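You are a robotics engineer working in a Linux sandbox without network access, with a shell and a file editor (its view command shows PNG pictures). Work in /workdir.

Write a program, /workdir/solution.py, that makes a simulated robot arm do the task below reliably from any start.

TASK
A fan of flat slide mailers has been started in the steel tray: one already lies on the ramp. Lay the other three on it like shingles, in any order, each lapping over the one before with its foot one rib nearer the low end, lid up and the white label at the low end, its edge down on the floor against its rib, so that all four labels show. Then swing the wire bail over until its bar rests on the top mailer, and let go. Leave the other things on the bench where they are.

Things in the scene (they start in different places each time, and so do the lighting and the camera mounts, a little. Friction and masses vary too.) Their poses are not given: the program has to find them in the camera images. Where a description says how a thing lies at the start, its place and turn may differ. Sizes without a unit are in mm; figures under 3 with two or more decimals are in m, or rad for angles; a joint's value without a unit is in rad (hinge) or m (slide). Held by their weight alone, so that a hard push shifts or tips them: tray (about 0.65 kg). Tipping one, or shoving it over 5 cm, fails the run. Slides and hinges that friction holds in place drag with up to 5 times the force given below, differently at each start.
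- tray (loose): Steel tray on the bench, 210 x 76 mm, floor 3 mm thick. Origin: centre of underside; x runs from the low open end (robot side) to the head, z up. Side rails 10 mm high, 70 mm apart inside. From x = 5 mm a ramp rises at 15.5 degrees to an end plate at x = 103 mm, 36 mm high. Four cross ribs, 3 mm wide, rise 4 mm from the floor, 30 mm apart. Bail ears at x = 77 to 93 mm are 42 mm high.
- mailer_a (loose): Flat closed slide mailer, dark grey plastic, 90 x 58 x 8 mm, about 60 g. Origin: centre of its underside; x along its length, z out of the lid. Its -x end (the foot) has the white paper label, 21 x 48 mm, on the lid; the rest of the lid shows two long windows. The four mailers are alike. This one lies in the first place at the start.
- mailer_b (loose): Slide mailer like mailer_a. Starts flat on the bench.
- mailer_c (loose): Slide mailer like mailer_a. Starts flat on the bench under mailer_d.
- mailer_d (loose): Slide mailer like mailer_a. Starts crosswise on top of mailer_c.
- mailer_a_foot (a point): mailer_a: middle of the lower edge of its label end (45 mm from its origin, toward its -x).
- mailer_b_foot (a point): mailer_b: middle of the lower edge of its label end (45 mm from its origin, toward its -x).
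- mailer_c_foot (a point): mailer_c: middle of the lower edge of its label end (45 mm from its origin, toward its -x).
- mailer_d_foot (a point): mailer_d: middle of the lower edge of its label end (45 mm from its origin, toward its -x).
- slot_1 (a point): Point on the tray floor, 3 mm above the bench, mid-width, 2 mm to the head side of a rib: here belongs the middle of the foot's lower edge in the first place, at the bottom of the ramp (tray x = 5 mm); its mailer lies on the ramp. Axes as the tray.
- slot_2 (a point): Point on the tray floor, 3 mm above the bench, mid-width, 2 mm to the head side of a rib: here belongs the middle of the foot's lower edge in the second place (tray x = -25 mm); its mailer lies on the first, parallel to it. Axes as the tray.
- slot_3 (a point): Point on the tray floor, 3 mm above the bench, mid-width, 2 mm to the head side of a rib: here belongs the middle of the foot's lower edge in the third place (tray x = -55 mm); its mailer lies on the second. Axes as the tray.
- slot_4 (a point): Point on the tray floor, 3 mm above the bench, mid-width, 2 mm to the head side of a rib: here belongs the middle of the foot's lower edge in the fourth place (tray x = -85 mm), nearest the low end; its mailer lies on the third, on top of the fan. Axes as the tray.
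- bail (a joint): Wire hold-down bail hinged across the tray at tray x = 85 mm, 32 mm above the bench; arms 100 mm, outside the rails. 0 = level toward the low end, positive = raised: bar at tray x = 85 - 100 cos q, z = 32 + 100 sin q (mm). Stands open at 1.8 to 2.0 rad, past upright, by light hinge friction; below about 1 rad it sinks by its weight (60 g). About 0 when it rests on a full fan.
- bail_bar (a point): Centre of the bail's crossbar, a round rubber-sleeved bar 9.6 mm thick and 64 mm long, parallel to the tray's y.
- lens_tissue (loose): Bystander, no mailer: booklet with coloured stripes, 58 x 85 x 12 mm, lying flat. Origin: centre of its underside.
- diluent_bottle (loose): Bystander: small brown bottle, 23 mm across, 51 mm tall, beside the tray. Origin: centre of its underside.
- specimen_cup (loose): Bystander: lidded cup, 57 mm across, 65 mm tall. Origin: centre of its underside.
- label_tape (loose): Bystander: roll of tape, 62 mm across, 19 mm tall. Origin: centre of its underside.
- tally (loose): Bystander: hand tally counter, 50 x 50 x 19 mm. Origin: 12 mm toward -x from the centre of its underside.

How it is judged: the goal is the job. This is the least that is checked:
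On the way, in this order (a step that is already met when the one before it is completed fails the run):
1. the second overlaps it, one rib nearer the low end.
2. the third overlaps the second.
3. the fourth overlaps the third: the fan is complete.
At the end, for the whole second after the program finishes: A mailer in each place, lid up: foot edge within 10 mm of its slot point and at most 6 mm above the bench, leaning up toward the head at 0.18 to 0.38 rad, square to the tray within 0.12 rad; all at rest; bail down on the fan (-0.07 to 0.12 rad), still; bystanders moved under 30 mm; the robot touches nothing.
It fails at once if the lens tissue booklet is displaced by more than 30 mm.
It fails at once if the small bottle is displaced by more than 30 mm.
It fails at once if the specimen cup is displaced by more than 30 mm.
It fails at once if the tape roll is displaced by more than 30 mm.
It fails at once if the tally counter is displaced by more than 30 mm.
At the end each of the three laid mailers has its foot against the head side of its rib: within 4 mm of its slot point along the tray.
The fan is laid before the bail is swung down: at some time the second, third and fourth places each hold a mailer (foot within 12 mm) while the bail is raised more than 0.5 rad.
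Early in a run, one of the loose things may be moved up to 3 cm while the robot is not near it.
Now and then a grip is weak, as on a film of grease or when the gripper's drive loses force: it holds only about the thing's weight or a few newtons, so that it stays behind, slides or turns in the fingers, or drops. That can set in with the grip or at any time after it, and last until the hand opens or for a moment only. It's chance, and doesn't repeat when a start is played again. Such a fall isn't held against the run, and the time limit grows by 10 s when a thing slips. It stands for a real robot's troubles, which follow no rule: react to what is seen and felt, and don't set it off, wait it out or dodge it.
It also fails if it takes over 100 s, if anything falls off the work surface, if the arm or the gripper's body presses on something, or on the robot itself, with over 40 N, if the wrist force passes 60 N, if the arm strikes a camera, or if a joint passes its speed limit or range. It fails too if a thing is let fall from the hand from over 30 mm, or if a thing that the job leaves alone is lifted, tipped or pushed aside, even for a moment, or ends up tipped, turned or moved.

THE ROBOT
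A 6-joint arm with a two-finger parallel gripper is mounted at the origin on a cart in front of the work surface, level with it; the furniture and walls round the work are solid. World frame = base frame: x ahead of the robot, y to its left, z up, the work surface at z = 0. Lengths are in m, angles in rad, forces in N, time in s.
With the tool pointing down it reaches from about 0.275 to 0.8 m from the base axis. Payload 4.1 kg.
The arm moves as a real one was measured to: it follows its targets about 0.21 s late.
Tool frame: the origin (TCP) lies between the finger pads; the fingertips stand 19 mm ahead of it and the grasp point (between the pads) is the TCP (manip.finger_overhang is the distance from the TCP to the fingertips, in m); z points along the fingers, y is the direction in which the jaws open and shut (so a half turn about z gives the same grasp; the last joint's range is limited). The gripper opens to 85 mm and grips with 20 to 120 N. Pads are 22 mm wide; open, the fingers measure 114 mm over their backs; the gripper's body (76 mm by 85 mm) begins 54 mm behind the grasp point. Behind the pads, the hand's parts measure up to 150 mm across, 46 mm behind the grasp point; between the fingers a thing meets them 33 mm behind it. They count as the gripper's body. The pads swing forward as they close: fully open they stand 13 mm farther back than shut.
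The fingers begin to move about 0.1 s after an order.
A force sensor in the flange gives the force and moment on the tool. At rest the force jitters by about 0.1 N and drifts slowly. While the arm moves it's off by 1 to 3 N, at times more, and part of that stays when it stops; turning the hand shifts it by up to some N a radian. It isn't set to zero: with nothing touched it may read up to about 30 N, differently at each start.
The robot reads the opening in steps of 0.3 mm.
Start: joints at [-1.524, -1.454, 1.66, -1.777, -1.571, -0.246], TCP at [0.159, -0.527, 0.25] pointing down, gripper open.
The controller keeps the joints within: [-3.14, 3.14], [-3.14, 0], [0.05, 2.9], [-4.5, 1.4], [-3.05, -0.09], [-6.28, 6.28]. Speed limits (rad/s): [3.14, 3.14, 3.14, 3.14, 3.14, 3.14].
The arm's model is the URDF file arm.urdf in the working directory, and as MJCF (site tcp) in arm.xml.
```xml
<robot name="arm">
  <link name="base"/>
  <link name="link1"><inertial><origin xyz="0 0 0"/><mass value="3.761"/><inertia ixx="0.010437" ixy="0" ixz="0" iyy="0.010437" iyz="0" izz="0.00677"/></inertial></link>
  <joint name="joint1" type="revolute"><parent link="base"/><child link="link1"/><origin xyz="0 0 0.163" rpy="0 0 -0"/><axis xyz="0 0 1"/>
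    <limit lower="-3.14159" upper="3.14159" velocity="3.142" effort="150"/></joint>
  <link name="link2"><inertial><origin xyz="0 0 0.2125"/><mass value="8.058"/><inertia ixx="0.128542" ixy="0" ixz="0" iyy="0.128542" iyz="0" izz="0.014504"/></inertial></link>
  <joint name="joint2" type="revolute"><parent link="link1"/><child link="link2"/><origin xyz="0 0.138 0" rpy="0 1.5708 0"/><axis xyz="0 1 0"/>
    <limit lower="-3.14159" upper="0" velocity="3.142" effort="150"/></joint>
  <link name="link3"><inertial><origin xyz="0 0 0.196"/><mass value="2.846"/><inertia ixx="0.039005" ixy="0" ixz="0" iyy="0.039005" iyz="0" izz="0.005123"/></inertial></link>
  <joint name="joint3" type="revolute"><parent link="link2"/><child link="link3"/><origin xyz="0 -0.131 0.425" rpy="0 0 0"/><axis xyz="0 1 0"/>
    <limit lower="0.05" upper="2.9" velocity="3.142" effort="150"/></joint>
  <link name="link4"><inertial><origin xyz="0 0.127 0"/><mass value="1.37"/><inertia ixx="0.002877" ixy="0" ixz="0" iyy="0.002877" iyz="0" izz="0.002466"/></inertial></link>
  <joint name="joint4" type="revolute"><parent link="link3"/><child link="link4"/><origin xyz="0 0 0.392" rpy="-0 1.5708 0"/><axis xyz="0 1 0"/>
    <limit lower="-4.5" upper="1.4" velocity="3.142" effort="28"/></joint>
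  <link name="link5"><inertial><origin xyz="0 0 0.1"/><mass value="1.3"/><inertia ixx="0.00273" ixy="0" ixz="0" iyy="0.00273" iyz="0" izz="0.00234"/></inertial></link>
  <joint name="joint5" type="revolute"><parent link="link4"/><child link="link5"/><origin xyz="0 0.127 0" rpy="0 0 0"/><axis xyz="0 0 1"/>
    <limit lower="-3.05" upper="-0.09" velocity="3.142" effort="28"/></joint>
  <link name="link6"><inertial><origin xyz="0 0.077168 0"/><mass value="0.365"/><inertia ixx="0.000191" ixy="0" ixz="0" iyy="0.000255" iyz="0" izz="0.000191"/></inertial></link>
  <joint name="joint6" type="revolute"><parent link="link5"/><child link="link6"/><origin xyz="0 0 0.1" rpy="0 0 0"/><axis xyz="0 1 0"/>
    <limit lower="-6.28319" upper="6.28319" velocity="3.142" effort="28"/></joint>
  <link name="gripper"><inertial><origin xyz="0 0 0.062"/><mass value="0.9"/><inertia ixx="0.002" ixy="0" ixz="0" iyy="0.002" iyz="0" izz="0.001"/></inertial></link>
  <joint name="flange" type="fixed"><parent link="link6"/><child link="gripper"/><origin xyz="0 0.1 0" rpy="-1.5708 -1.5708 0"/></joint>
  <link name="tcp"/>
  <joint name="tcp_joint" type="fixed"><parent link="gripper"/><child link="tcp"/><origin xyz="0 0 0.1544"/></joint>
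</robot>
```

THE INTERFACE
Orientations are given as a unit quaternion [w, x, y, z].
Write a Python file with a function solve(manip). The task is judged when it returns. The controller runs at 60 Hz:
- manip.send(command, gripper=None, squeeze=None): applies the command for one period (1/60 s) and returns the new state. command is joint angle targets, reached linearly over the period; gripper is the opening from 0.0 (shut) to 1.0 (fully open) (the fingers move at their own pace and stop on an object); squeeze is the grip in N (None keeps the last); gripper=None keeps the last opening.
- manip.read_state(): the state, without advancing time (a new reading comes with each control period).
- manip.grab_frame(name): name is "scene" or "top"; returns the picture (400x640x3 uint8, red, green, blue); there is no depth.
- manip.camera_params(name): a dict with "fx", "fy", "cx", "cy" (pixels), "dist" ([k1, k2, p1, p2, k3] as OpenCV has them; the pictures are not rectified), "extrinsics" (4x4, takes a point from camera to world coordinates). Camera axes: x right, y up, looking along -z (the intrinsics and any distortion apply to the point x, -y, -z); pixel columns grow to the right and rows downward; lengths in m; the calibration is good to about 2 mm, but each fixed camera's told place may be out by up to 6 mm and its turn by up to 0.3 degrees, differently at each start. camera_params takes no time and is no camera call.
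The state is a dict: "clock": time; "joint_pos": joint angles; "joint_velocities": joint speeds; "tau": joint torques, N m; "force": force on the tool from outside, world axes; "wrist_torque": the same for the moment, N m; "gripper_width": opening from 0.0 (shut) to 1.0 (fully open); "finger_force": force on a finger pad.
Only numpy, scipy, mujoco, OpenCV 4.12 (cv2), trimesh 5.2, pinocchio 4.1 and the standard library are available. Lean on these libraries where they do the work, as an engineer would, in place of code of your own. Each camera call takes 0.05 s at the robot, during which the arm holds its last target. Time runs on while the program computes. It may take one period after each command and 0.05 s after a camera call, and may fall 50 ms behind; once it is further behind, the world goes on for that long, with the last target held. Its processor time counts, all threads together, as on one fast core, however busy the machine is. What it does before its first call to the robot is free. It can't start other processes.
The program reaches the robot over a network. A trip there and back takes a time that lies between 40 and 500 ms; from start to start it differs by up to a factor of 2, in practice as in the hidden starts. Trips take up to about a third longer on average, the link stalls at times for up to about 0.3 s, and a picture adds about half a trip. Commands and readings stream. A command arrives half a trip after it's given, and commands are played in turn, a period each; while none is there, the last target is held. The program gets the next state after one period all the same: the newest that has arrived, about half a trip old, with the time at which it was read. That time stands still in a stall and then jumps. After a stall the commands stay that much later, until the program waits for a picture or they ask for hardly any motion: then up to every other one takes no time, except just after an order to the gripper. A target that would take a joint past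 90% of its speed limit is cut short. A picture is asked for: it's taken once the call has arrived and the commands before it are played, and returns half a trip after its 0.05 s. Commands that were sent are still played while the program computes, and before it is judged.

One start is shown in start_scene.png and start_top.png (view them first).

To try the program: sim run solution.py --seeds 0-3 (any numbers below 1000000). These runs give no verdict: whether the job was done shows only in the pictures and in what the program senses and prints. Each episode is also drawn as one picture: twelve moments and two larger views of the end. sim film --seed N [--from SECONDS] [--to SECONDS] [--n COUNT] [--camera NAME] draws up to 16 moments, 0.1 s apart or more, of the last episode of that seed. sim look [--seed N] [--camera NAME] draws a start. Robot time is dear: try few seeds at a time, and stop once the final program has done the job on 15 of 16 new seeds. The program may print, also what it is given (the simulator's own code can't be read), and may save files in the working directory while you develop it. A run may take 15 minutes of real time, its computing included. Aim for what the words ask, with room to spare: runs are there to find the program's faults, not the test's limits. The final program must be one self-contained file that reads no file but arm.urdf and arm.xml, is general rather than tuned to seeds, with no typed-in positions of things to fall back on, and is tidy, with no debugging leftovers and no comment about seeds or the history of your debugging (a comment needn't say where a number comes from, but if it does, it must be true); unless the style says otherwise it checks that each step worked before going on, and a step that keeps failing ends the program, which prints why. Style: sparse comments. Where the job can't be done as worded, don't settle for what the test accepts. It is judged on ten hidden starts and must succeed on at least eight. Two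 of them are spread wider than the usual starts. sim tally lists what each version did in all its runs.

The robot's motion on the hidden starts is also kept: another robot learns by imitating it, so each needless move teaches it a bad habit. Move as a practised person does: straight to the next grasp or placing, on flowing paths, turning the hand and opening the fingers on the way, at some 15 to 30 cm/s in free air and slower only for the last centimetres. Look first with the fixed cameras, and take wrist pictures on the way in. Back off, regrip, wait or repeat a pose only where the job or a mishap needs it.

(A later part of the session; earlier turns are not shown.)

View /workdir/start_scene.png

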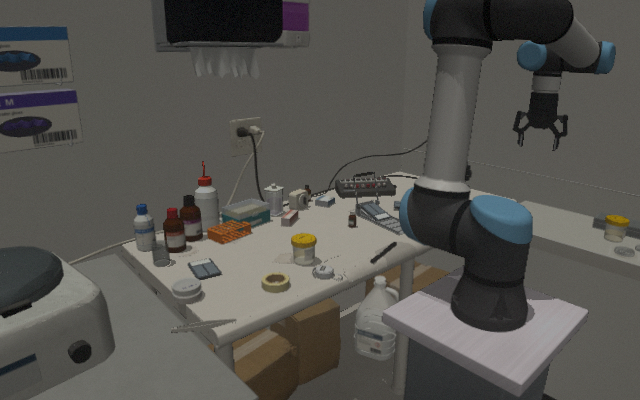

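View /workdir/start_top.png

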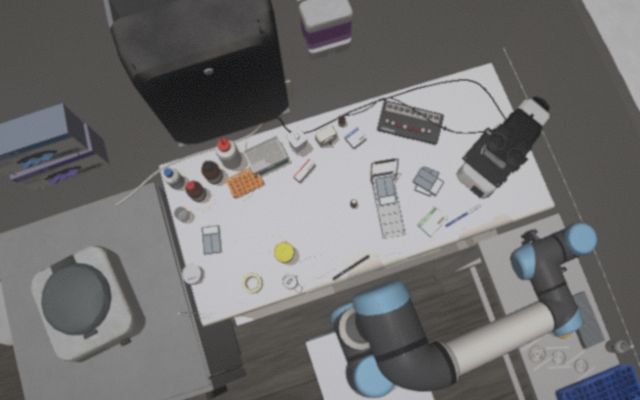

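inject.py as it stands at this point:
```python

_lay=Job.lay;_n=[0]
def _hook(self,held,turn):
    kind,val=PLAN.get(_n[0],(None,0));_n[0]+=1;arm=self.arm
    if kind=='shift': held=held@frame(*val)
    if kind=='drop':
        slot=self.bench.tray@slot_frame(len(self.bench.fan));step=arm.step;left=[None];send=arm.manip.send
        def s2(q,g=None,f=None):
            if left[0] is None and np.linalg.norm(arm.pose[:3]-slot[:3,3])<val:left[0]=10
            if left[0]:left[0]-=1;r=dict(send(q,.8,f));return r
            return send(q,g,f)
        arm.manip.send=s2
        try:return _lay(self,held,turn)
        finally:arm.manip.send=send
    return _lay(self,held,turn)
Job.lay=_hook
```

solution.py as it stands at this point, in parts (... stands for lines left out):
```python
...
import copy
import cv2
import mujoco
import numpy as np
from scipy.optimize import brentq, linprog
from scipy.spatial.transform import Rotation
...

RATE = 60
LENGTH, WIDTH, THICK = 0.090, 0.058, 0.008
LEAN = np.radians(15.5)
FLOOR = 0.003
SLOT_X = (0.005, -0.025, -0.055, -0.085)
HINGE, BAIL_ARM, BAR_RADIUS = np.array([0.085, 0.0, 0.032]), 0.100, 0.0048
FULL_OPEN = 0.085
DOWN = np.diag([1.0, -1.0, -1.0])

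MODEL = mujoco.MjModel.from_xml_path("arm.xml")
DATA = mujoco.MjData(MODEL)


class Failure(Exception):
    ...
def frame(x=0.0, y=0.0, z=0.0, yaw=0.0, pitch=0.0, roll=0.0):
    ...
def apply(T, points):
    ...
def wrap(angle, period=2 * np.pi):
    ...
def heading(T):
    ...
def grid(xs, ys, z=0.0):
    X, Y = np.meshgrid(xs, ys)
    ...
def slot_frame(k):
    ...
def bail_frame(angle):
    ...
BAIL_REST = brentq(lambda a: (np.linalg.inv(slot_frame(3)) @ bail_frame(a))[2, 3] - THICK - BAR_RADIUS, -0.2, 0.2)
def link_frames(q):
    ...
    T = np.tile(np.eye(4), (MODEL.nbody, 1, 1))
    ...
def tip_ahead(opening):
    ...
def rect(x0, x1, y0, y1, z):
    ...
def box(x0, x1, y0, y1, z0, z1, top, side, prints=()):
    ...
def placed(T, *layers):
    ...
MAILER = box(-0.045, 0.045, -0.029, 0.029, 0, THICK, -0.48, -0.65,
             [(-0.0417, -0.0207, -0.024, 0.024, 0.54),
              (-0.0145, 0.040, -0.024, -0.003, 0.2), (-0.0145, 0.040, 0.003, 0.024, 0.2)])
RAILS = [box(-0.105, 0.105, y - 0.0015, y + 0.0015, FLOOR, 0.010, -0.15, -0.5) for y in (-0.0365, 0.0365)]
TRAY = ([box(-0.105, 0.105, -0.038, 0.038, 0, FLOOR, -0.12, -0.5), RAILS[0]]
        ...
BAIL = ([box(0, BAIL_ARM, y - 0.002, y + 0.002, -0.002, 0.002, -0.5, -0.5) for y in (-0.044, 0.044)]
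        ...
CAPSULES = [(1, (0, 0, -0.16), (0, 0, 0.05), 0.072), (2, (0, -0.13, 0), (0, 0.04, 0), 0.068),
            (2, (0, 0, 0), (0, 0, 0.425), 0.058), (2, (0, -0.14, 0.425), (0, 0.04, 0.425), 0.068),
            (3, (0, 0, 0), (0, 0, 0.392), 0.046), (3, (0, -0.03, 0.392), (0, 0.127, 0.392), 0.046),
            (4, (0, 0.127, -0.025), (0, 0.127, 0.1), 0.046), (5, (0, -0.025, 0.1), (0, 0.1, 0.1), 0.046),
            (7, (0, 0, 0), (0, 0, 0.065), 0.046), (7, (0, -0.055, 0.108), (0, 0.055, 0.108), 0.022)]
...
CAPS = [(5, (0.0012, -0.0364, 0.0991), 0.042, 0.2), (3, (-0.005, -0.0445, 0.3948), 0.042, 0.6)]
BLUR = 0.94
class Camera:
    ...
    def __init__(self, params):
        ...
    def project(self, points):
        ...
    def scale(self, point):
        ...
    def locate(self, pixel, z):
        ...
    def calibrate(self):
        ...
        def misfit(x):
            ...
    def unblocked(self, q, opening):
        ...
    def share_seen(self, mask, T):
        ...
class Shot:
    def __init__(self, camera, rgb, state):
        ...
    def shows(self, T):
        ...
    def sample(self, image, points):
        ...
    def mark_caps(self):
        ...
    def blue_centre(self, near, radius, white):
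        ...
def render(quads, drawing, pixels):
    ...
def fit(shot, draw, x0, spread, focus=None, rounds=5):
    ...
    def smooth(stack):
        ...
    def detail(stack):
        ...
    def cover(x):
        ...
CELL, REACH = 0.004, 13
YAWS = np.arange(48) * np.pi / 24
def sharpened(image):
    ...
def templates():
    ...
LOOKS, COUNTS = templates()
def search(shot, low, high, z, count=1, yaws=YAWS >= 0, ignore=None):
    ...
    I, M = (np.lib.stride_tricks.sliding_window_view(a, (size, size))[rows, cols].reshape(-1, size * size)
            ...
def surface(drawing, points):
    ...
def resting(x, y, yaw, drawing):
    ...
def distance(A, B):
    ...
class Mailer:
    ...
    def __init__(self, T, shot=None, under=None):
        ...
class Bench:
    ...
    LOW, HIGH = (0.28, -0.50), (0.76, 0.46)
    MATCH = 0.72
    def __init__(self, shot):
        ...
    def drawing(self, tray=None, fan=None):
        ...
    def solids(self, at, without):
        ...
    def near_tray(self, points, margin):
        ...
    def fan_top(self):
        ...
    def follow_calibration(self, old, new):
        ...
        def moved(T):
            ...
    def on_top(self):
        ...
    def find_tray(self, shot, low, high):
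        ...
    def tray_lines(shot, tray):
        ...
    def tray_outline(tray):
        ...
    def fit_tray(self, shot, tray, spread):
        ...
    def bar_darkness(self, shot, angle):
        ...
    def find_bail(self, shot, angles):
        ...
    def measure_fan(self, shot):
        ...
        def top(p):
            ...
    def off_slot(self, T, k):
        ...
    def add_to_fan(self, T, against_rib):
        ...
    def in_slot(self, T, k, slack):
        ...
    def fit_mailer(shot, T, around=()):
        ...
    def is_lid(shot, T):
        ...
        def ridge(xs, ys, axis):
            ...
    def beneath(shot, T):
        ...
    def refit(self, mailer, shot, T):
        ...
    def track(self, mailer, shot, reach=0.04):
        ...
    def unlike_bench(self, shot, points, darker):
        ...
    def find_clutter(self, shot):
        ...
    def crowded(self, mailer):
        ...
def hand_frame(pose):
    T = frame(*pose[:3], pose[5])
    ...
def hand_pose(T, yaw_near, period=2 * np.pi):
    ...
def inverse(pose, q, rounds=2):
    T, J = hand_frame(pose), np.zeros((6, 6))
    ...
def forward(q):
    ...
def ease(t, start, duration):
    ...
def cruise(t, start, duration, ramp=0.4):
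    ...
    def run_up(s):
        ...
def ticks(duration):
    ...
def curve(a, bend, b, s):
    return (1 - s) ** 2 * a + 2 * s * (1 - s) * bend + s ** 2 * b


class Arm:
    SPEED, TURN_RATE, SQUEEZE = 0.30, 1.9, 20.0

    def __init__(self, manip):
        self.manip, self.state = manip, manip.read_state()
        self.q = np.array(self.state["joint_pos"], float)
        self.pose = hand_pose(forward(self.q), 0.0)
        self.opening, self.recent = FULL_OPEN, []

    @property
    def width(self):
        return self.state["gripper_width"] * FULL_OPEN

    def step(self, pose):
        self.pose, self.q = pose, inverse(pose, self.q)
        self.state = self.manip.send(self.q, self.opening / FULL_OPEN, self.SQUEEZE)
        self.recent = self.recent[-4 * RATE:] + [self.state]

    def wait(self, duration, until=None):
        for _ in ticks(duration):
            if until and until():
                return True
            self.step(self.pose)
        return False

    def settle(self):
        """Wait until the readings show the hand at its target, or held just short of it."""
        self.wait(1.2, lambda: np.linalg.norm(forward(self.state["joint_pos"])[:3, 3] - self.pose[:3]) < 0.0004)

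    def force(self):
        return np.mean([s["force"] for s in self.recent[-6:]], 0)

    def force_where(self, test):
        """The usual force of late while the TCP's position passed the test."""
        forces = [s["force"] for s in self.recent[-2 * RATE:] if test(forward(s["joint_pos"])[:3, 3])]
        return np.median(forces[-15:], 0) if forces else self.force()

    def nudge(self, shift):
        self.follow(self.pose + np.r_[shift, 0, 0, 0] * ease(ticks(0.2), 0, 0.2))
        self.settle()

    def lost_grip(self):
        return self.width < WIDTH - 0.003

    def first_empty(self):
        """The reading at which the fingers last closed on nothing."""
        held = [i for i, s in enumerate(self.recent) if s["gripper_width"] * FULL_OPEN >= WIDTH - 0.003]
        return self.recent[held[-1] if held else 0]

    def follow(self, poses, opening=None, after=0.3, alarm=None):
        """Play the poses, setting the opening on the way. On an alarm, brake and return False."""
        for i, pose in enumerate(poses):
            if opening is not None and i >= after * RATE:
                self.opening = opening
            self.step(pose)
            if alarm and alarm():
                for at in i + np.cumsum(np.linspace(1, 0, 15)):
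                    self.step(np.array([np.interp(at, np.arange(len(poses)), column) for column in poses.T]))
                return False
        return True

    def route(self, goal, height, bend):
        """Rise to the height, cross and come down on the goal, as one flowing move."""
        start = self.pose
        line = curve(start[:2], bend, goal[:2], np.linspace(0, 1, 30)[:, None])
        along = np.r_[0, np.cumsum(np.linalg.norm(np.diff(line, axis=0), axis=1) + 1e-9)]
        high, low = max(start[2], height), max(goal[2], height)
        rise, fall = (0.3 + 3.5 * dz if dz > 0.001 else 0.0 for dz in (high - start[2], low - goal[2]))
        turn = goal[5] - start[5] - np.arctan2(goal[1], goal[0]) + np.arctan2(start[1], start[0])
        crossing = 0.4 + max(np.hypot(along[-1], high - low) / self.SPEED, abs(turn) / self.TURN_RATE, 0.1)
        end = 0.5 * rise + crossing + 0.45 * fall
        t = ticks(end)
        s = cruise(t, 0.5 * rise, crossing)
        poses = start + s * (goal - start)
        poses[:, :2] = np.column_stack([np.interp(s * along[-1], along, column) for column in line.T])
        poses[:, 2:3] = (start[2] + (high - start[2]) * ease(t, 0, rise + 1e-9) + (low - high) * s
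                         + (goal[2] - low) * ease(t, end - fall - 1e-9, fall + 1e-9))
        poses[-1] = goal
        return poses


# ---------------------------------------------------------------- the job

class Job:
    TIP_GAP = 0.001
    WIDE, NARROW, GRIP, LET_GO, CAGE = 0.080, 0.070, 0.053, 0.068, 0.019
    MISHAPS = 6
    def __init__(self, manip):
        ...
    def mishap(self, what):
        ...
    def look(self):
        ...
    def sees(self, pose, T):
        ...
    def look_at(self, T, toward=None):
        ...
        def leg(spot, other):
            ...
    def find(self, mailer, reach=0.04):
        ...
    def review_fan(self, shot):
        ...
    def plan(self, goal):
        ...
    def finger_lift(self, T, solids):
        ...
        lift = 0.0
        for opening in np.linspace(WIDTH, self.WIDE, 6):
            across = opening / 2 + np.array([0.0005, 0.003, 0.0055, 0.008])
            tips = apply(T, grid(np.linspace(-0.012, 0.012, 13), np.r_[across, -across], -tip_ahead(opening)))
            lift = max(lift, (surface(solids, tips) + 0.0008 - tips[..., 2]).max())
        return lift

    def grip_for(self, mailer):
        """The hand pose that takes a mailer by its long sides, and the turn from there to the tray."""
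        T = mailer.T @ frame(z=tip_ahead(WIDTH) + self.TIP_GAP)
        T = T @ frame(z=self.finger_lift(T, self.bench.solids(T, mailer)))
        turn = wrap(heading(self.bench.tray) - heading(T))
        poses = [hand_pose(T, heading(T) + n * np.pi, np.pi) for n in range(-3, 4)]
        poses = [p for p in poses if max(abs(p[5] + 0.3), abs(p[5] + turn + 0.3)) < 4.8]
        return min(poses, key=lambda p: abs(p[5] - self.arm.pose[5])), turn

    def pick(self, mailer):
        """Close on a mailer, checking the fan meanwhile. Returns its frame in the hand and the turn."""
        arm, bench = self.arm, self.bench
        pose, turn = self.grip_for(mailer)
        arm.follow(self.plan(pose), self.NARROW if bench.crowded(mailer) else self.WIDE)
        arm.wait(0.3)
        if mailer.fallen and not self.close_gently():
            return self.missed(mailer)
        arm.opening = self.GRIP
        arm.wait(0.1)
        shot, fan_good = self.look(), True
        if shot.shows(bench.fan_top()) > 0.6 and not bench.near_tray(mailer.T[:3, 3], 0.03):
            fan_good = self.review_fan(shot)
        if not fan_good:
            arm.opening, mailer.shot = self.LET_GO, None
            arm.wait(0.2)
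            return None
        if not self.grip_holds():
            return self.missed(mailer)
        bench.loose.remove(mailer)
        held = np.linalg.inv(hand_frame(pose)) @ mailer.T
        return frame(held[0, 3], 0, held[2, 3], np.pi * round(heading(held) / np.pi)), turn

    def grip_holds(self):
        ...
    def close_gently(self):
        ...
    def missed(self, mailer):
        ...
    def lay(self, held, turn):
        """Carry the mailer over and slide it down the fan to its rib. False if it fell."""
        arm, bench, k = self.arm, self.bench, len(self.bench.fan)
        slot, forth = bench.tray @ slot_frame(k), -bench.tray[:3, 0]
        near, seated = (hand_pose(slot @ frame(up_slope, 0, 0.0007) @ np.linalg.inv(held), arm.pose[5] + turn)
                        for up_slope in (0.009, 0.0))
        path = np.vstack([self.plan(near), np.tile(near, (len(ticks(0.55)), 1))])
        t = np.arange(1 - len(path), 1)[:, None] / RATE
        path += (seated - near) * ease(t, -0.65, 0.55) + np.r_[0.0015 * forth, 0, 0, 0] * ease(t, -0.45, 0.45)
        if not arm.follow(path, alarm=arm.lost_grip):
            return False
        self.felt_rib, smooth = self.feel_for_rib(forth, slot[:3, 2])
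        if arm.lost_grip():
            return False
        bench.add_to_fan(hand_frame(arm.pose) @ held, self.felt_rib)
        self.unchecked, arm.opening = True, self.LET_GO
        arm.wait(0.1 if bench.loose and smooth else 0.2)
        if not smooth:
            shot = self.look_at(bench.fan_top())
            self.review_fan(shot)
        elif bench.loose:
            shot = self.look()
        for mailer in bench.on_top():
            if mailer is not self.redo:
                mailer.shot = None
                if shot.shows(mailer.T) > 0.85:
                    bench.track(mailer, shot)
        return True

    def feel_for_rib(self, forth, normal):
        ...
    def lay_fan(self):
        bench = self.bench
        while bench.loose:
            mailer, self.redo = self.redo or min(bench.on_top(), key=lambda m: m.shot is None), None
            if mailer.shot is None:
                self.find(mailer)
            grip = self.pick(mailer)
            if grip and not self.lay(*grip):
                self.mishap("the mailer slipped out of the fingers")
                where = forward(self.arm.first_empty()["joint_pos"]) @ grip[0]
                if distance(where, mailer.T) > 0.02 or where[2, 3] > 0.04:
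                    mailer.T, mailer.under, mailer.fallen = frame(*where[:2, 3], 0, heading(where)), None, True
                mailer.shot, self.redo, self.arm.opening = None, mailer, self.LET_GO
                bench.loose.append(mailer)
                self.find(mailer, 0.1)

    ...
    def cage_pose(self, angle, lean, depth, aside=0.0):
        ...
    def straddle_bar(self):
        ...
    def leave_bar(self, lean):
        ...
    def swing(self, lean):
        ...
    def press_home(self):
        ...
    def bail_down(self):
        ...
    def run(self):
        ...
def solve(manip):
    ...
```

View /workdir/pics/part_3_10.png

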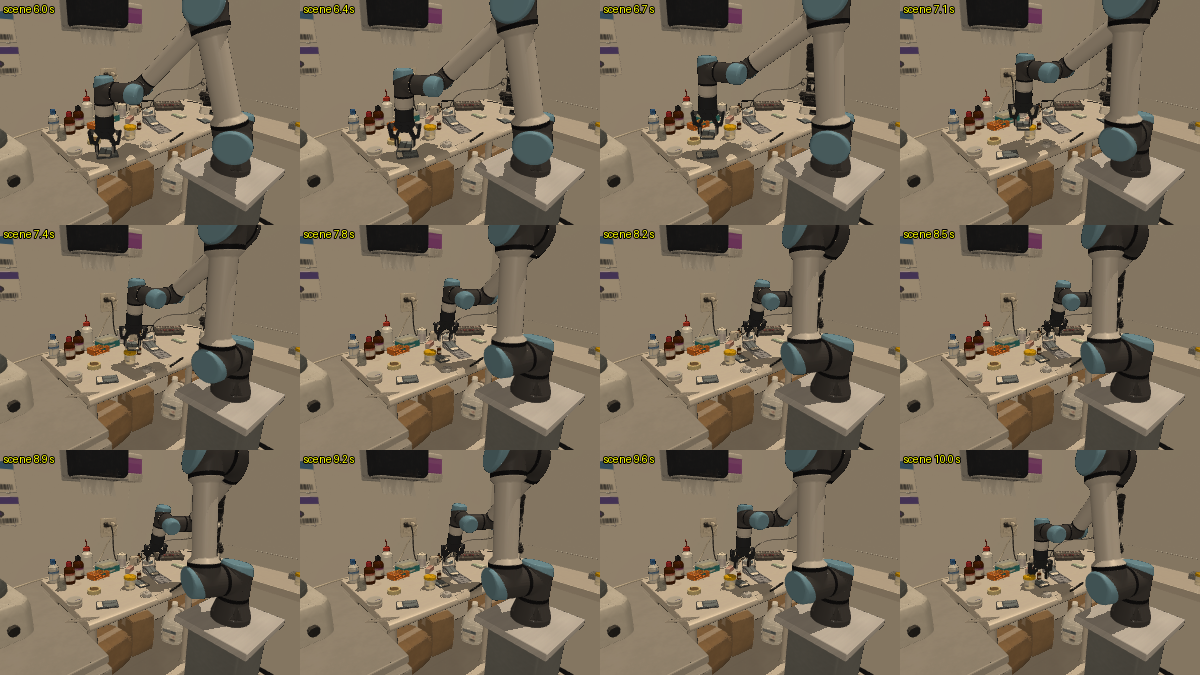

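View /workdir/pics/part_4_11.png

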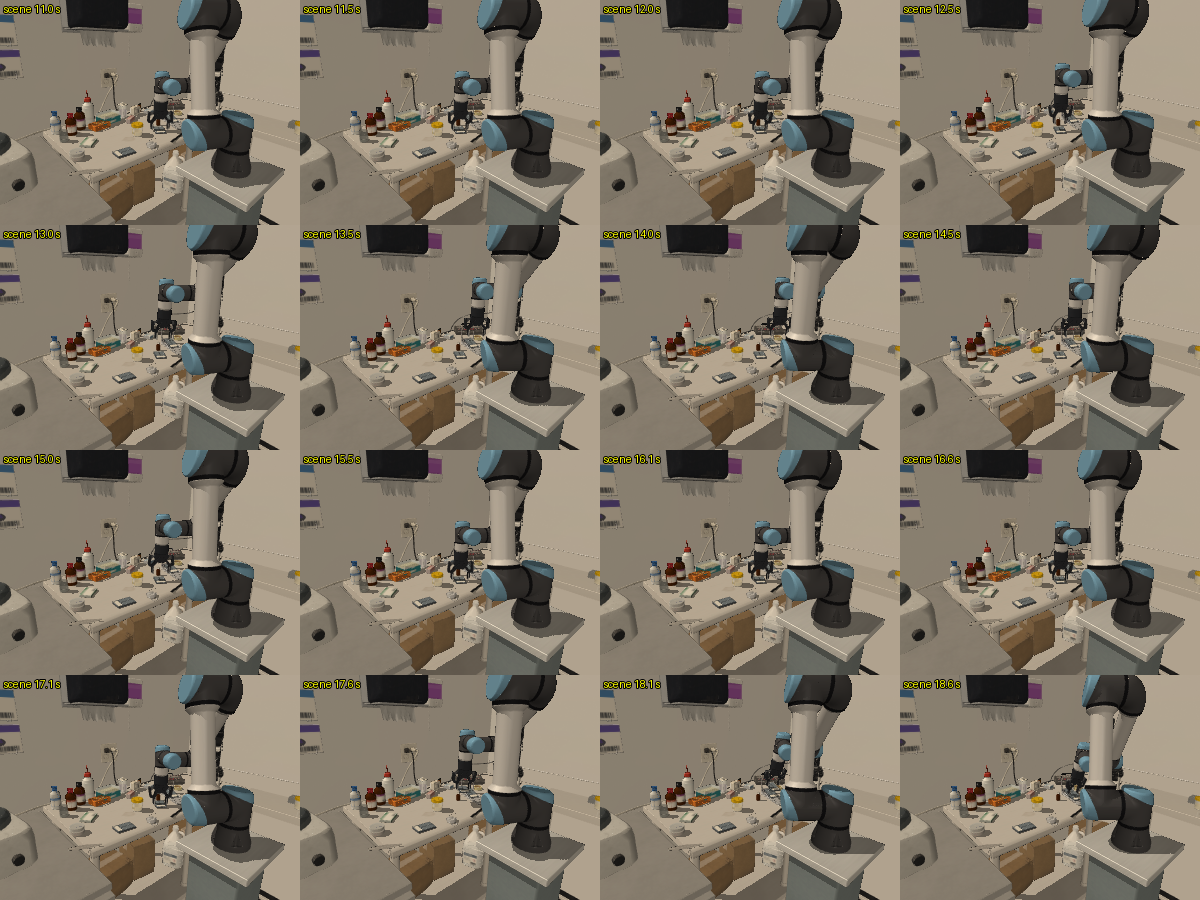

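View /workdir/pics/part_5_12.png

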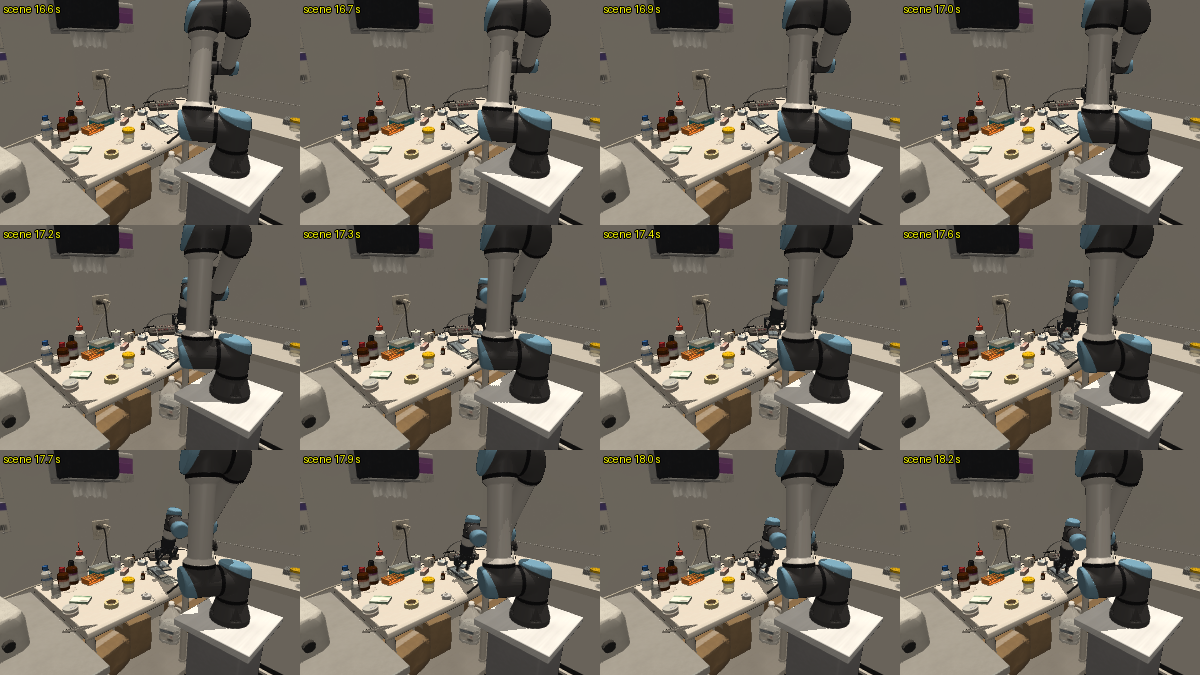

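```bash
cd /workdir && sim film --seed 10 --from 7.2 --to 10 --n 6 --camera top; sim film --seed 11 --from 12.4 --to 18.6 --n 12 --camera top;  sim film --seed 12 --from 17.4 --to 18.2 --n 6 --camera top; sim film --help
```

```text
picture: /workdir/pics/part_6_10.png
picture: /workdir/pics/part_7_11.png
picture: /workdir/pics/part_8_12.png
usage: sim film [-h] [--seed SEED] [--from START] [--to STOP] [--n N]
                [--camera CAMERA]

options:
  -h, --help       show this help message and exit
  --seed SEED
  --from START
  --to STOP
  --n N
  --camera CAMERA
```

View /workdir/pics/part_6_10.png

View /workdir/pics/part_7_11.png

View /workdir/pics/part_8_12.png

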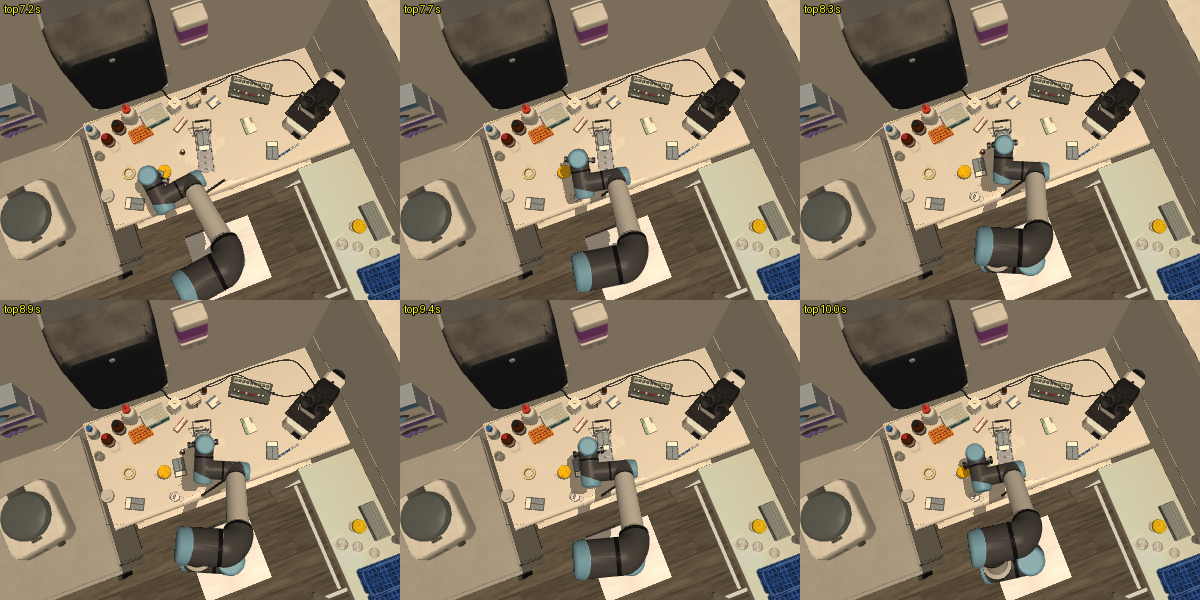

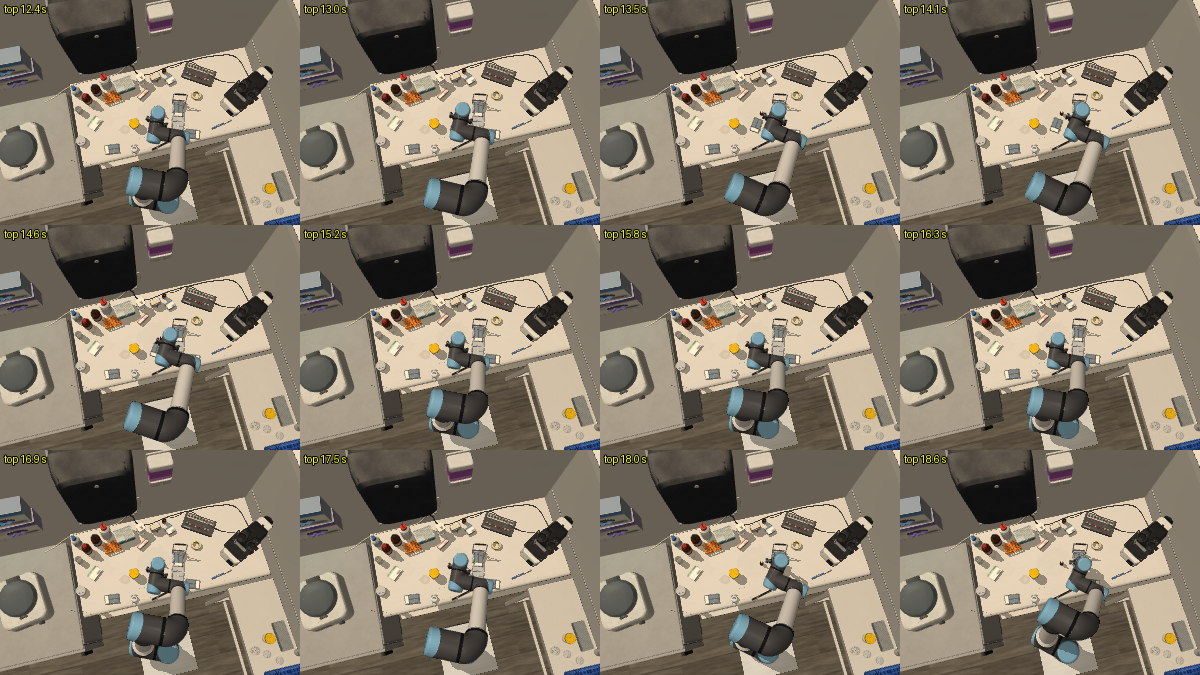

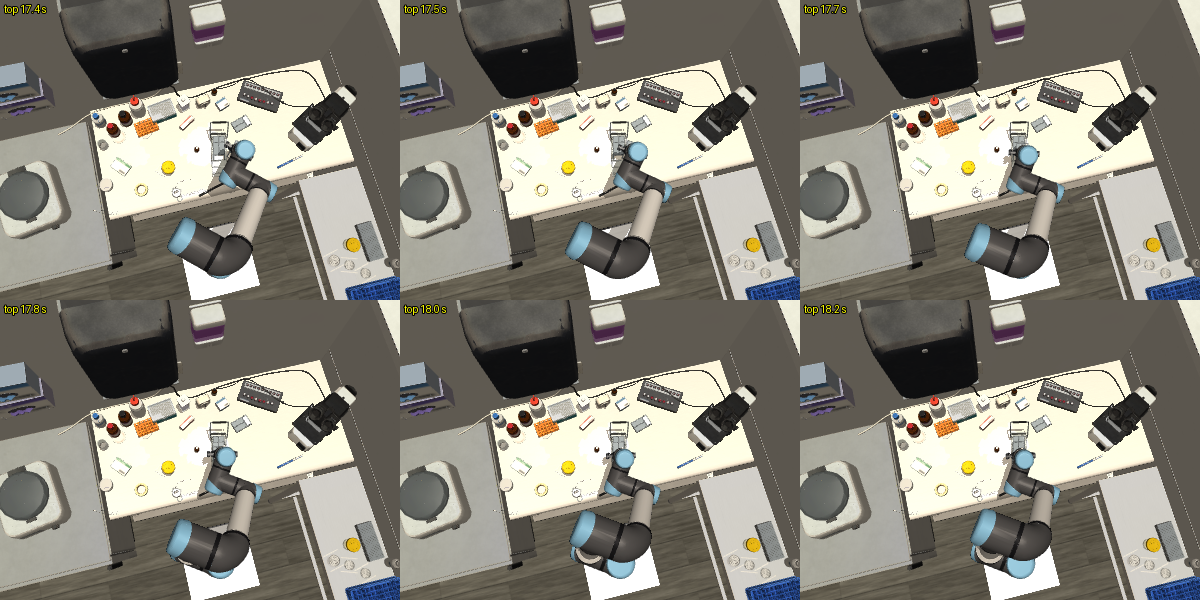

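```bash
cd /workdir && cat > lat.py <<'E'
import pickle,glob,os,numpy as np
for f in sorted(glob.glob('data/r_*.pkl'),key=os.path.getmtime):
    d=pickle.load(open(f,'rb'));L=d['log']
    g=np.array([np.nan if x[1] is None else x[1] for x in L])*85;w=np.array([x[2]['gripper_width'] for x in L])*85;ff=np.array([x[2]['finger_force'] for x in L])
    lags=[]
    for i in np.nonzero(abs(np.diff(g))>4)[0]:
        j=np.nonzero(abs(w[i:i+80]-w[i])>.5)[0]
        if len(j):lags.append(int(j[0]))
    out=[]
    for e in d['ev']:
        if e['name']=='lay':
            s=slice(e['i0']+3,e['i1']);m=g[s]<55
            out.append('%.0f/%.1f-%.1f'%(ff[s][m].min(),w[s][m].min(),w[s][m].max()))
    print(f,lags,out)
E
OMP_NUM_THREADS=1 python3 lat.py
```

```text
data/r_140435.pkl [7, 7, 16, 7, 7, 19, 7, 14, 15, 15, 19, 4] ['22/57.0-57.0', '22/57.0-57.0', '21/57.0-57.0']
data/r_140211.pkl [7, 7, 14, 7, 7, 13, 7, 13, 13, 12, 13, 14] ['21/57.0-57.0', '22/57.0-57.0', '22/57.0-57.0']
data/r_126483.pkl [7, 7, 16, 7, 7, 16, 7, 15, 7, 15, 16, 14, 16, 15] ['22/57.0-57.0', '4/56.7-57.6', '0/52.9-57.6', '22/57.0-57.0']
data/r_116820.pkl [14, 7, 7, 15, 7, 7, 14, 7, 14, 16, 13, 15] ['21/57.0-57.0', '21/57.0-57.0', '22/57.0-57.0']
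data/r_141733.pkl [16, 15, 7, 7, 15, 7, 7, 22, 7, 14, 16, 15, 15] ['22/57.0-57.0', '22/57.0-57.0', '22/57.0-57.0']
data/r_142401.pkl [13, 7, 7, 13, 7, 7, 13, 7, 12, 12, 12, 12] ['21/57.0-57.0', '22/57.0-57.0', '21/57.0-57.0']
data/r_114422.pkl [15, 7, 7, 14, 7, 7, 14, 7, 15, 15, 13, 15, 16] ['21/57.0-57.0', '22/57.0-57.0', '21/57.0-57.0']
data/r_141531.pkl [12, 7, 7, 7, 7, 7, 11, 12, 11, 12, 13] ['22/57.0-57.0', '22/57.0-57.0', '21/57.0-57.0']
data/r_124600.pkl [17, 7, 7, 19, 7, 7, 7, 13, 13, 13, 13, 13] ['22/57.0-57.0', '21/57.0-57.0', '22/57.0-57.0']
data/r_115692.pkl [15, 14, 7, 7, 15, 7, 7, 18, 7, 14, 27, 14, 15, 16] ['22/57.0-57.0', '21/57.0-57.0', '22/57.0-57.0']
```

```bash
cd /workdir && OMP_NUM_THREADS=1 python3 - <<'E'
import pickle,numpy as np
exec(open('solution.py').read())
d=pickle.load(open('data/r_126483.pkl','rb'));L=d['log']
print([(e['name'],e['i0'],e['i1']) for e in d['ev']])
for e in [e for e in d['ev'] if e['name']=='lay'][1:3]:
    print()
    for i in range(e['i0']-20,e['i1'],4):
        q,g,s=L[i];print(i,(forward(q)[:3,3]*1000).round(1),(forward(s['joint_pos'])[:3,3]*1000).round(1),round(s['gripper_width']*85,1),round(s['finger_force'],1),np.round(s['force'],1))
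E
```

```text
[('find', 0, 103), ('review_fan', 199, 199), ('pick', 0, 199), ('held_as', 303, 303), ('lay', 199, 390), ('review_fan', 566, 566), ('pick', 390, 569), ('held_as', 740, 740), ('lay', 569, 866), ('review_fan', 1041, 1041), ('pick', 866, 1044), ('lay', 1044, 1087), ('find', 1087, 1157), ('review_fan', 1252, 1252), ('pick', 1157, 1258), ('held_as', 1428, 1428), ('lay', 1258, 1525), ('review_fan', 1642, 1642), ('close_bail', 1525, 1872)]

549 [594.6 319.6  23.6] [594.9 316.4  59. ] 85.0 0.0 [-0.1  0.1 -8.3]
553 [594.6 319.6  23.6] [594.8 317.9  46.3] 85.0 0.0 [-1.3 -0.3 -9.6]
557 [594.6 319.6  23.6] [594.6 318.6  36.8] 85.0 0.0 [-0.2 -1.2 -9.9]
561 [594.6 319.6  23.6] [594.6 319.1  29.9] 85.0 0.0 [-0.  -0.8 -9.6]
565 [594.6 319.6  23.6] [594.5 319.3  27.5] 85.0 0.0 [-0.5 -1.2 -9.1]
569 [594.6 319.6  23.6] [594.7 319.6  23.9] 57.0 22.3 [-0.1 -1.3 -8.8]
573 [594.6 319.6  25.5] [594.7 319.6  23.9] 57.0 22.6 [-0.7 -1.5 -6.2]
577 [594.6 319.6  32.6] [594.7 319.6  23.9] 57.0 22.6 [-0.9 -1.6 -5.9]
581 [594.6 319.6  45.4] [594.7 319.6  23.9] 57.0 22.6 [-0.7 -1.5 -6.4]
585 [594.6 319.6  61.9] [594.6 319.6  24.1] 57.0 22.3 [-0.2 -1.3 -9.7]
589 [594.5 319.2  78.9] [594.4 319.5  25.9] 57.0 22.3 [ -0.2  -1.1 -11.2]
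593 [594.2 316.6  93. ] [594.3 319.5  31. ] 57.0 22.3 [ -0.   -0.6 -11.9]
597 [593.4 309.9 101.8] [594.4 319.5  39.8] 57.0 22.3 [  0.3  -0.3 -11.5]
601 [592.1 298.3 104.8] [594.6 319.5  51.6] 57.0 22.3 [  0.9  -1.2 -10.7]
605 [590.2 282.4 105. ] [594.8 319.1  63.4] 57.0 22.3 [  0.5  -1.5 -10. ]
609 [588.  263.5 105. ] [594.8 317.1  78.3] 57.6 6.6 [ 0.2  0.1 -9.3]
613 [585.7 243.9 105. ] [594.4 313.9  86.7] 57.6 3.9 [ 0.   0.8 -8.7]
617 [583.4 224.4 105. ] [593.3 304.2  96.1] 56.7 25.4 [ 0.6 -0.9 -9.5]
621 [581.2 204.8 105. ] [591.8 290.4 100.6] 56.7 25.4 [ 0.3 -0.3 -9.5]
625 [578.9 185.2 105. ] [590.3 277.1 102.5] 56.7 25.4 [ 0.3 -1.7 -9. ]
629 [576.6 165.6 105. ] [588.5 260.  103.8] 56.7 25.4 [ 0.  -0.8 -8.6]
633 [574.3 146.  105. ] [586.5 241.7 104.4] 56.7 25.4 [ 1.2 -0.8 -9. ]
637 [572.  126.5 105. ] [584.4 222.9 104.8] 56.7 25.4 [ 0.2 -0.1 -9.2]
641 [569.7 106.9 105. ] [582.8 208.4 104.9] 56.7 25.4 [-0.4  0.4 -9. ]
645 [567.4  87.3 105. ] [580.  184.2 105. ] 56.7 25.4 [ 0.3 -2.8 -9.3]
649 [565.1  67.7 105. ] [577.7 164.8 105.1] 56.7 25.4 [-0.3 -1.7 -9.6]
653 [562.8  48.1 105. ] [576.  150.1 105.1] 56.7 25.4 [ -0.3  -2.  -10.1]
657 [560.6  28.6 105. ] [573.2 125.7 105.1] 56.7 25.4 [ 0.7 -2.8 -9.2]
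661 [558.3   9.  105. ] [570.9 106.1 105.1] 56.7 25.4 [ -0.9  -3.6 -10.3]
665 [556.  -10.6 105. ] [568.6  87.2 105. ] 56.7 25.4 [-0.6 -1.2 -9.9]
669 [553.7 -30.2 105. ] [566.4  68.3 105. ] 56.7 25.4 [ -1.   -2.6 -11.3]
673 [551.4 -49.8 105. ] [564.1  49.3 105. ] 56.7 25.4 [-1.9 -3.  -9.9]
677 [549.1 -69.4 105. ] [561.9  30.  105. ] 56.7 25.4 [-1.4 -2.9 -9.8]
681 [546.8 -88.9 105. ] [559.6  10.6 105. ] 56.7 25.4 [ -2.2  -2.5 -10.3]
685 [ 544.6 -107.5  105. ] [557.6  -6.4 104.9] 56.7 25.4 [-2.8 -4.6 -9.7]
689 [ 542.8 -122.9  104.9] [555.  -28.3 104.9] 56.7 25.4 [ -1.8  -3.3 -10.2]
693 [ 541.6 -133.8  102.1] [553.  -45.4 104.9] 56.7 25.4 [ -2.7  -4.2 -11.3]
697 [ 540.9 -139.9   93.7] [550.5 -67.2 104.9] 56.7 25.4 [ -2.9  -3.5 -10.3]
701 [ 540.6 -142.1   80.9] [548.5 -83.7 104.9] 56.7 25.4 [ -3.4  -3.1 -11. ]
705 [ 540.6 -142.3   66.6] [ 546.4 -100.8  104.6] 56.7 25.4 [-3.1 -2.7 -9.7]
709 [ 540.6 -142.3   54.8] [ 544.6 -115.2  103. ] 56.7 25.4 [-4.2 -4.6 -9.2]
713 [ 540.6 -142.3   48.3] [ 543.3 -126.    98.4] 56.7 25.4 [-3.  -3.6 -8.5]
717 [ 540.6 -142.3   46.7] [ 542.4 -133.2   90.4] 56.7 25.4 [-2.7 -3.2 -8.4]
721 [ 540.6 -142.3   46.7] [ 541.7 -137.8   78.6] 56.7 25.4 [ -4.1  -2.9 -10.4]
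725 [ 540.6 -142.3   46.7] [ 541.3 -140.    67.9] 56.7 25.4 [ -3.7  -2.5 -10.7]
729 [ 540.6 -142.3   46.7] [ 540.9 -141.1   59.2] 56.7 25.4 [ -3.7  -3.2 -11.1]
733 [ 540.6 -142.3   46.7] [ 540.7 -141.6   53.6] 56.7 25.4 [ -3.   -2.6 -10.9]
737 [ 540.6 -142.3   46.7] [ 540.6 -141.9   50.5] 56.7 25.4 [ -3.6  -2.8 -10.1]
741 [ 540.6 -142.3   46.7] [ 540.5 -142.2   46.9] 56.7 25.4 [ -3.6  -2.7 -10. ]
745 [ 540.6 -142.3   45.7] [ 540.5 -142.3   46.8] 56.7 25.4 [ -3.6  -2.3 -10. ]
749 [ 540.5 -142.3   43. ] [ 540.5 -142.3   46.7] 56.7 25.4 [-3.5 -2.4 -9.9]
753 [ 540.4 -142.2   39.3] [ 540.5 -142.3   46.7] 56.7 25.4 [-3.5 -2.5 -9.9]
757 [ 540.4 -142.2   35.7] [ 540.6 -142.3   46.6] 56.7 25.4 [-3.5 -2.4 -9.7]
761 [ 540.2 -142.2   33.4] [ 540.6 -142.3   45.7] 56.7 25.4 [-3.8 -2.3 -9.4]
765 [ 539.6 -142.    32.6] [ 540.6 -142.3   44.1] 56.7 25.4 [-3.8 -2.3 -9.8]
769 [ 538.4 -141.7   32.2] [ 540.5 -142.3   41.5] 56.7 25.4 [ -3.8  -2.3 -10. ]
773 [ 536.8 -141.3   31.7] [ 540.4 -142.2   39.4] 56.7 25.4 [-3.4 -2.3 -9.7]
777 [ 535.  -140.9   31.3] [ 540.2 -142.2   36.3] 56.7 25.4 [-3.4 -2.7 -9.6]
781 [ 533.4 -140.5   30.9] [ 539.7 -142.1   34.6] 56.7 25.8 [-4.4 -2.3 -6.4]
785 [ 532.1 -140.2   30.7] [ 539.4 -142.    34.1] 56.7 26.7 [-4.3 -0.9  4.6]
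789 [ 531.4 -140.    30.6] [ 538.6 -142.    33.8] 56.7 26.9 [-4.4 -1.8  7.1]
793 [ 531.  -139.9   30.6] [ 537.8 -141.8   33.5] 56.7 27.0 [-4.4 -2.1  8.2]
797 [ 530.9 -139.8   30.6] [ 536.  -141.5   33. ] 56.7 27.1 [-4.4 -2.5  8.1]
801 [ 530.9 -139.8   30.6] [ 534.7 -141.1   32.7] 56.7 27.0 [-4.8 -2.2  7.5]
805 [ 530.9 -139.8   30.6] [ 533.6 -140.9   32.4] 56.7 26.9 [-4.  -1.9  6.8]
809 [ 530.9 -139.8   30.6] [ 533.  -140.7   32.3] 56.7 26.6 [ 0.3 -3.5  4.4]
813 [ 530.9 -139.8   30.6] [ 532.7 -140.6   32.3] 56.7 26.6 [ 0.6 -3.7  4.4]
817 [ 530.9 -139.8   30.6] [ 532.5 -140.6   32.3] 56.7 26.6 [ 0.7 -3.4  4.8]
821 [ 530.9 -139.8   30.6] [ 532.4 -140.6   32.3] 56.7 26.6 [ 0.9 -3.5  4.6]
825 [ 530.9 -139.8   30.6] [ 532.3 -140.5   32.3] 56.7 26.6 [ 0.9 -3.7  4.8]
829 [ 530.9 -139.8   30.6] [ 532.3 -140.5   32.3] 56.7 26.6 [ 1.  -3.6  4.5]
833 [ 530.9 -139.8   30.6] [ 532.2 -140.5   32.3] 56.7 26.6 [ 1.2 -3.5  4.8]
837 [ 530.9 -139.8   30.6] [ 532.2 -140.5   32.3] 56.7 26.6 [ 1.  -3.8  5. ]
841 [ 530.9 -139.8   30.6] [ 532.2 -140.5   32.3] 56.7 26.6 [ 0.8 -3.4  4.6]
845 [ 530.9 -139.8   30.6] [ 532.2 -140.5   32.3] 56.7 26.6 [ 1.  -3.6  4.9]
849 [ 530.9 -139.8   30.6] [ 532.2 -140.5   32.3] 56.7 26.6 [ 1.1 -3.6  4.9]
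853 [ 530.9 -139.8   30.6] [ 532.2 -140.5   32.3] 56.7 26.6 [ 1.3 -3.4  4.8]
857 [ 530.9 -139.8   30.6] [ 532.2 -140.5   32.3] 56.7 26.6 [ 1.2 -3.7  4.8]
861 [ 530.9 -139.8   30.6] [ 532.2 -140.5   32.3] 56.7 26.6 [ 1.  -3.8  4.7]
865 [ 530.9 -139.8   30.6] [ 532.2 -140.5   32.3] 56.7 26.6 [ 1.2 -3.6  4.7]

1024 [596.2 321.4  15.6] [596.1 316.4  65.8] 85.0 0.0 [-0.7 -1.7 -9. ]
1028 [596.2 321.4  15.6] [596.3 319.2  47.5] 85.0 0.0 [  0.3  -2.1 -10.6]
1032 [596.2 321.4  15.6] [596.3 320.   38.1] 85.0 0.0 [-0.7 -3.4 -9.9]
1036 [596.2 321.4  15.6] [596.1 320.7  27.6] 85.0 0.0 [-0.5 -2.9 -9.8]
1040 [596.2 321.4  15.6] [596.1 321.   21.7] 85.0 0.0 [ -0.1  -2.7 -10. ]
1044 [596.2 321.4  15.6] [596.3 321.4  16. ] 57.0 21.8 [ 0.2 -2.3 -8.2]
1048 [596.2 321.4  17.4] [596.3 321.5  16. ] 57.0 22.3 [-1.1 -3.1 -5. ]
1052 [596.2 321.4  24.3] [596.3 321.5  16. ] 57.0 22.3 [-1.4 -3.  -4.2]
1056 [596.2 321.4  37.1] [596.3 321.5  15.9] 57.0 22.3 [-0.2 -2.6 -6.9]
1060 [596.2 321.4  54. ] [596.1 321.4  16. ] 57.6 4.1 [ -0.   -2.6 -10.2]
1064 [596.1 321.3  72. ] [596.  321.4  17.4] 57.6 2.4 [ -0.9  -2.6 -10.2]
1068 [595.8 319.3  87.9] [596.  321.3  21.9] 57.6 1.1 [ -0.3  -3.  -10.9]
1072 [594.7 313.5  99. ] [596.  321.3  29.9] 53.2 0.0 [  0.4  -3.3 -10.9]
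1076 [593.1 305.1 103.6] [596.2 321.4  43.2] 52.9 0.0 [ -0.2  -1.7 -10.1]
1080 [591.7 297.9 104.8] [596.4 321.1  57.6] 52.9 0.0 [-0.1 -1.5 -9.8]
1084 [591.  294.2 104.9] [596.3 319.2  73.9] 52.9 0.0 [-0.7 -1.6 -9.1]
```

```bash
cd /workdir && python3 - <<'E'
import re
p=open('part3.py').read()
old=p[p.index('    def follow(self, poses'):p.index('    def route(')]
new='''    def follow(self, poses, opening=None, after=0.3):
        """Play the poses, setting the opening on the way."""
        for i, pose in enumerate(poses):
            if opening is not None and i >= after * RATE:
                self.opening = opening
            self.step(pose)

    def carry(self, poses):
        """Play the poses. If the load falls, brake without coming down on it and return False."""
        for i, pose in enumerate(poses):
            self.step(pose)
            if self.lost_grip():
                t = ticks(0.25)
                at = i + np.cumsum(np.linspace(1, 0, len(t)))
                braking = np.column_stack([np.interp(at, np.arange(len(poses)), column) for column in poses.T])
                rise = max(forward(self.state["joint_pos"])[2, 3] + 0.01 - pose[2], 0)
                braking[:, 2:3] = np.maximum(braking[:, 2:3], pose[2] + rise * ease(t, -0.03, 0.18))
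                self.follow(braking, LET_GO, after=0)
                return False
        return True

'''
p=p.replace(old,new)
p=p.replace('''        """The reading at which the fingers last closed on nothing."""
        held = [i for i, s in enumerate(self.recent) if s["gripper_width"] * FULL_OPEN >= WIDTH - 0.003]
        return self.recent[held[-1] if held else 0]
''','''        """The reading at which the fingers last began to close on nothing."""
        empty = np.array([s["gripper_width"] * FULL_OPEN < WIDTH - 0.003 for s in self.recent])
        starts = np.nonzero(empty[1:] & ~empty[:-1])[0]
        return self.recent[starts[-1] if len(starts) else 0]
''')
open('part3.py','w').write(p)
p=open('part1.py').read()
p=p.replace("FULL_OPEN = 0.085\n","FULL_OPEN, WIDE, NARROW, LET_GO, GRIP, CAGE = 0.085, 0.080, 0.070, 0.068, 0.053, 0.019\n")
open('part1.py','w').write(p)
p=open('part4.py').read()
p=p.replace("    WIDE, NARROW, GRIP, LET_GO, CAGE = 0.080, 0.070, 0.053, 0.068, 0.019\n","")
p=re.sub(r'self\.(WIDE|NARROW|GRIP|LET_GO|CAGE)\b',r'\1',p)
p=p.replace("arm.follow(path, alarm=arm.lost_grip)","arm.carry(path)")
p=p.replace('''    def grip_for(self, mailer):''','''    def grip_for(self, mailer, along=0.0):''')
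p=p.replace("T = mailer.T @ frame(z=tip_ahead(WIDTH) + self.TIP_GAP)","T = mailer.T @ frame(along, 0, tip_ahead(WIDTH) + self.TIP_GAP)")
p=p.replace('''        pose, turn = self.grip_for(mailer)
''','''        pose, turn = self.grip_for(mailer, bench.room_along(mailer) if mailer.fallen else 0.0)
''')
open('part4.py','w').write(p)
p=open('part2.py').read()
p=p.rstrip('\n')+'''

    def room_along(self, mailer):
        """Where along a fallen mailer the hand has room to come down on both sides."""
        across = np.arange(-0.12, 0.121, 0.004)
        for along in (0.0, 0.015, 0.03):
            points = apply(mailer.T, grid(along + np.arange(-0.016, 0.017, 0.004), across, 0.055))
            if self.unlike_bench(mailer.shot, points, 0.0)[abs(abs(across) - 0.054) < 0.016].sum() < 12:
                return along
        raise Failure("a mailer fell so close to something else that the hand would hit it")


'''
open('part2.py','w').write(p)
p=open('inject.py').read()
p=p.replace('''            if left[0]:left[0]-=1;r=dict(send(q,.8,f));return r
            return send(q,g,f)''','''            if left[0] is None: return send(q,g,f)
            left[0]-=1;r=dict(send(q,.73 if left[0]>3 else g,f))
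            if left[0]>-20 and r['gripper_width']>59.5/85:r['gripper_width']=53/85
            return r''')
open('inject.py','w').write(p)
E
grep -n "first_empty" -A8 part4.py | head -20
cat part[1-4].py > solution.py; (cat solution.py; echo "PLAN={0:('drop',.06),2:('shift',(0,0,.004)),3:('drop',.045)}"; cat inject.py wrap.py) > dev2.py; sim run dev2.py --seeds 11-12
```

```text
248:                where = forward(self.arm.first_empty()["joint_pos"]) @ grip[0]
249-                if distance(where, mailer.T) > 0.02 or where[2, 3] > 0.04:
250-                    mailer.T, mailer.under, mailer.fallen = frame(*where[:2, 3], 0, heading(where)), None, True
251-                mailer.shot, self.redo, self.arm.opening = None, mailer, LET_GO
252-                bench.loose.append(mailer)
253-                self.find(mailer, 0.1)
254-
255-    # -- the bail
256-    # Its rubber bar won't turn in closed pads, so it is led loosely between parted fingers.
seed 11: ran (54.39 s, 0.93 s of it while the program computed)
  peaks (forces smoothed over 0.04 s; joint_speed as a share of its limit): {'wrist_N': 43.62, 'joint_speed': 0.77}
  printed:
      [find 0.2-4.1]
      [pick 4.1-6.0]
      [lay 6.0-8.7]
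    the mailer slipped out of the fingers
      [find 8.7-10.1]
      [pick 10.1-12.4]
      [lay 12.4-14.8]
    place 2: foot +2.7 mm along, -0.9 mm across, turned -0.01 rad
      [pick 14.8-17.9]
    place 3: foot +2.4 mm along, -1.1 mm across, turned -0.01 rad
      [lay 17.9-32.3]
      [find 32.3-33.9]
      [pick 33.9-35.5]
      [lay 35.5-37.5]
    the mailer slipped out of the fingers
      [find 37.5-38.9]
      [pick 38.9-41.3]
      [lay 41.3-44.3]
    place 4: foot +0.3 mm along, -0.8 mm across, turned -0.01 rad
      [swing 46.5-48.7]
      [press_home 48.7-52.0]
    The fan is laid and the bail is down.
    log 117738
seed 12: ran (39.18 s, 1.71 s of it while the program computed)
  peaks (forces smoothed over 0.04 s; joint_speed as a share of its limit): {'wrist_N': 7.48, 'joint_speed': 0.65}
  printed:
      [find 0.1-2.7]
      [pick 2.7-4.8]
      [lay 4.8-7.8]
    the mailer slipped out of the fingers
      [find 7.8-9.1]
    the grip missed
      [pick 9.1-12.9]
      [find 12.9-14.6]
    the grip missed
      [pick 14.6-17.6]
      [find 17.6-19.3]
    the grip missed
      [pick 19.3-22.3]
      [find 22.3-23.9]
    the grip missed
      [pick 23.9-27.0]
      [find 27.0-28.6]
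    the grip missed
      [pick 28.6-32.1]
      [find 32.1-33.7]
    the grip missed
    Stopped: too many mishaps, the last: the grip missed
    log 121410
seed 11 drawn, picture: /workdir/pics/film_53_11.png
seed 12 drawn, picture: /workdir/pics/film_53_12.png
2 run
```

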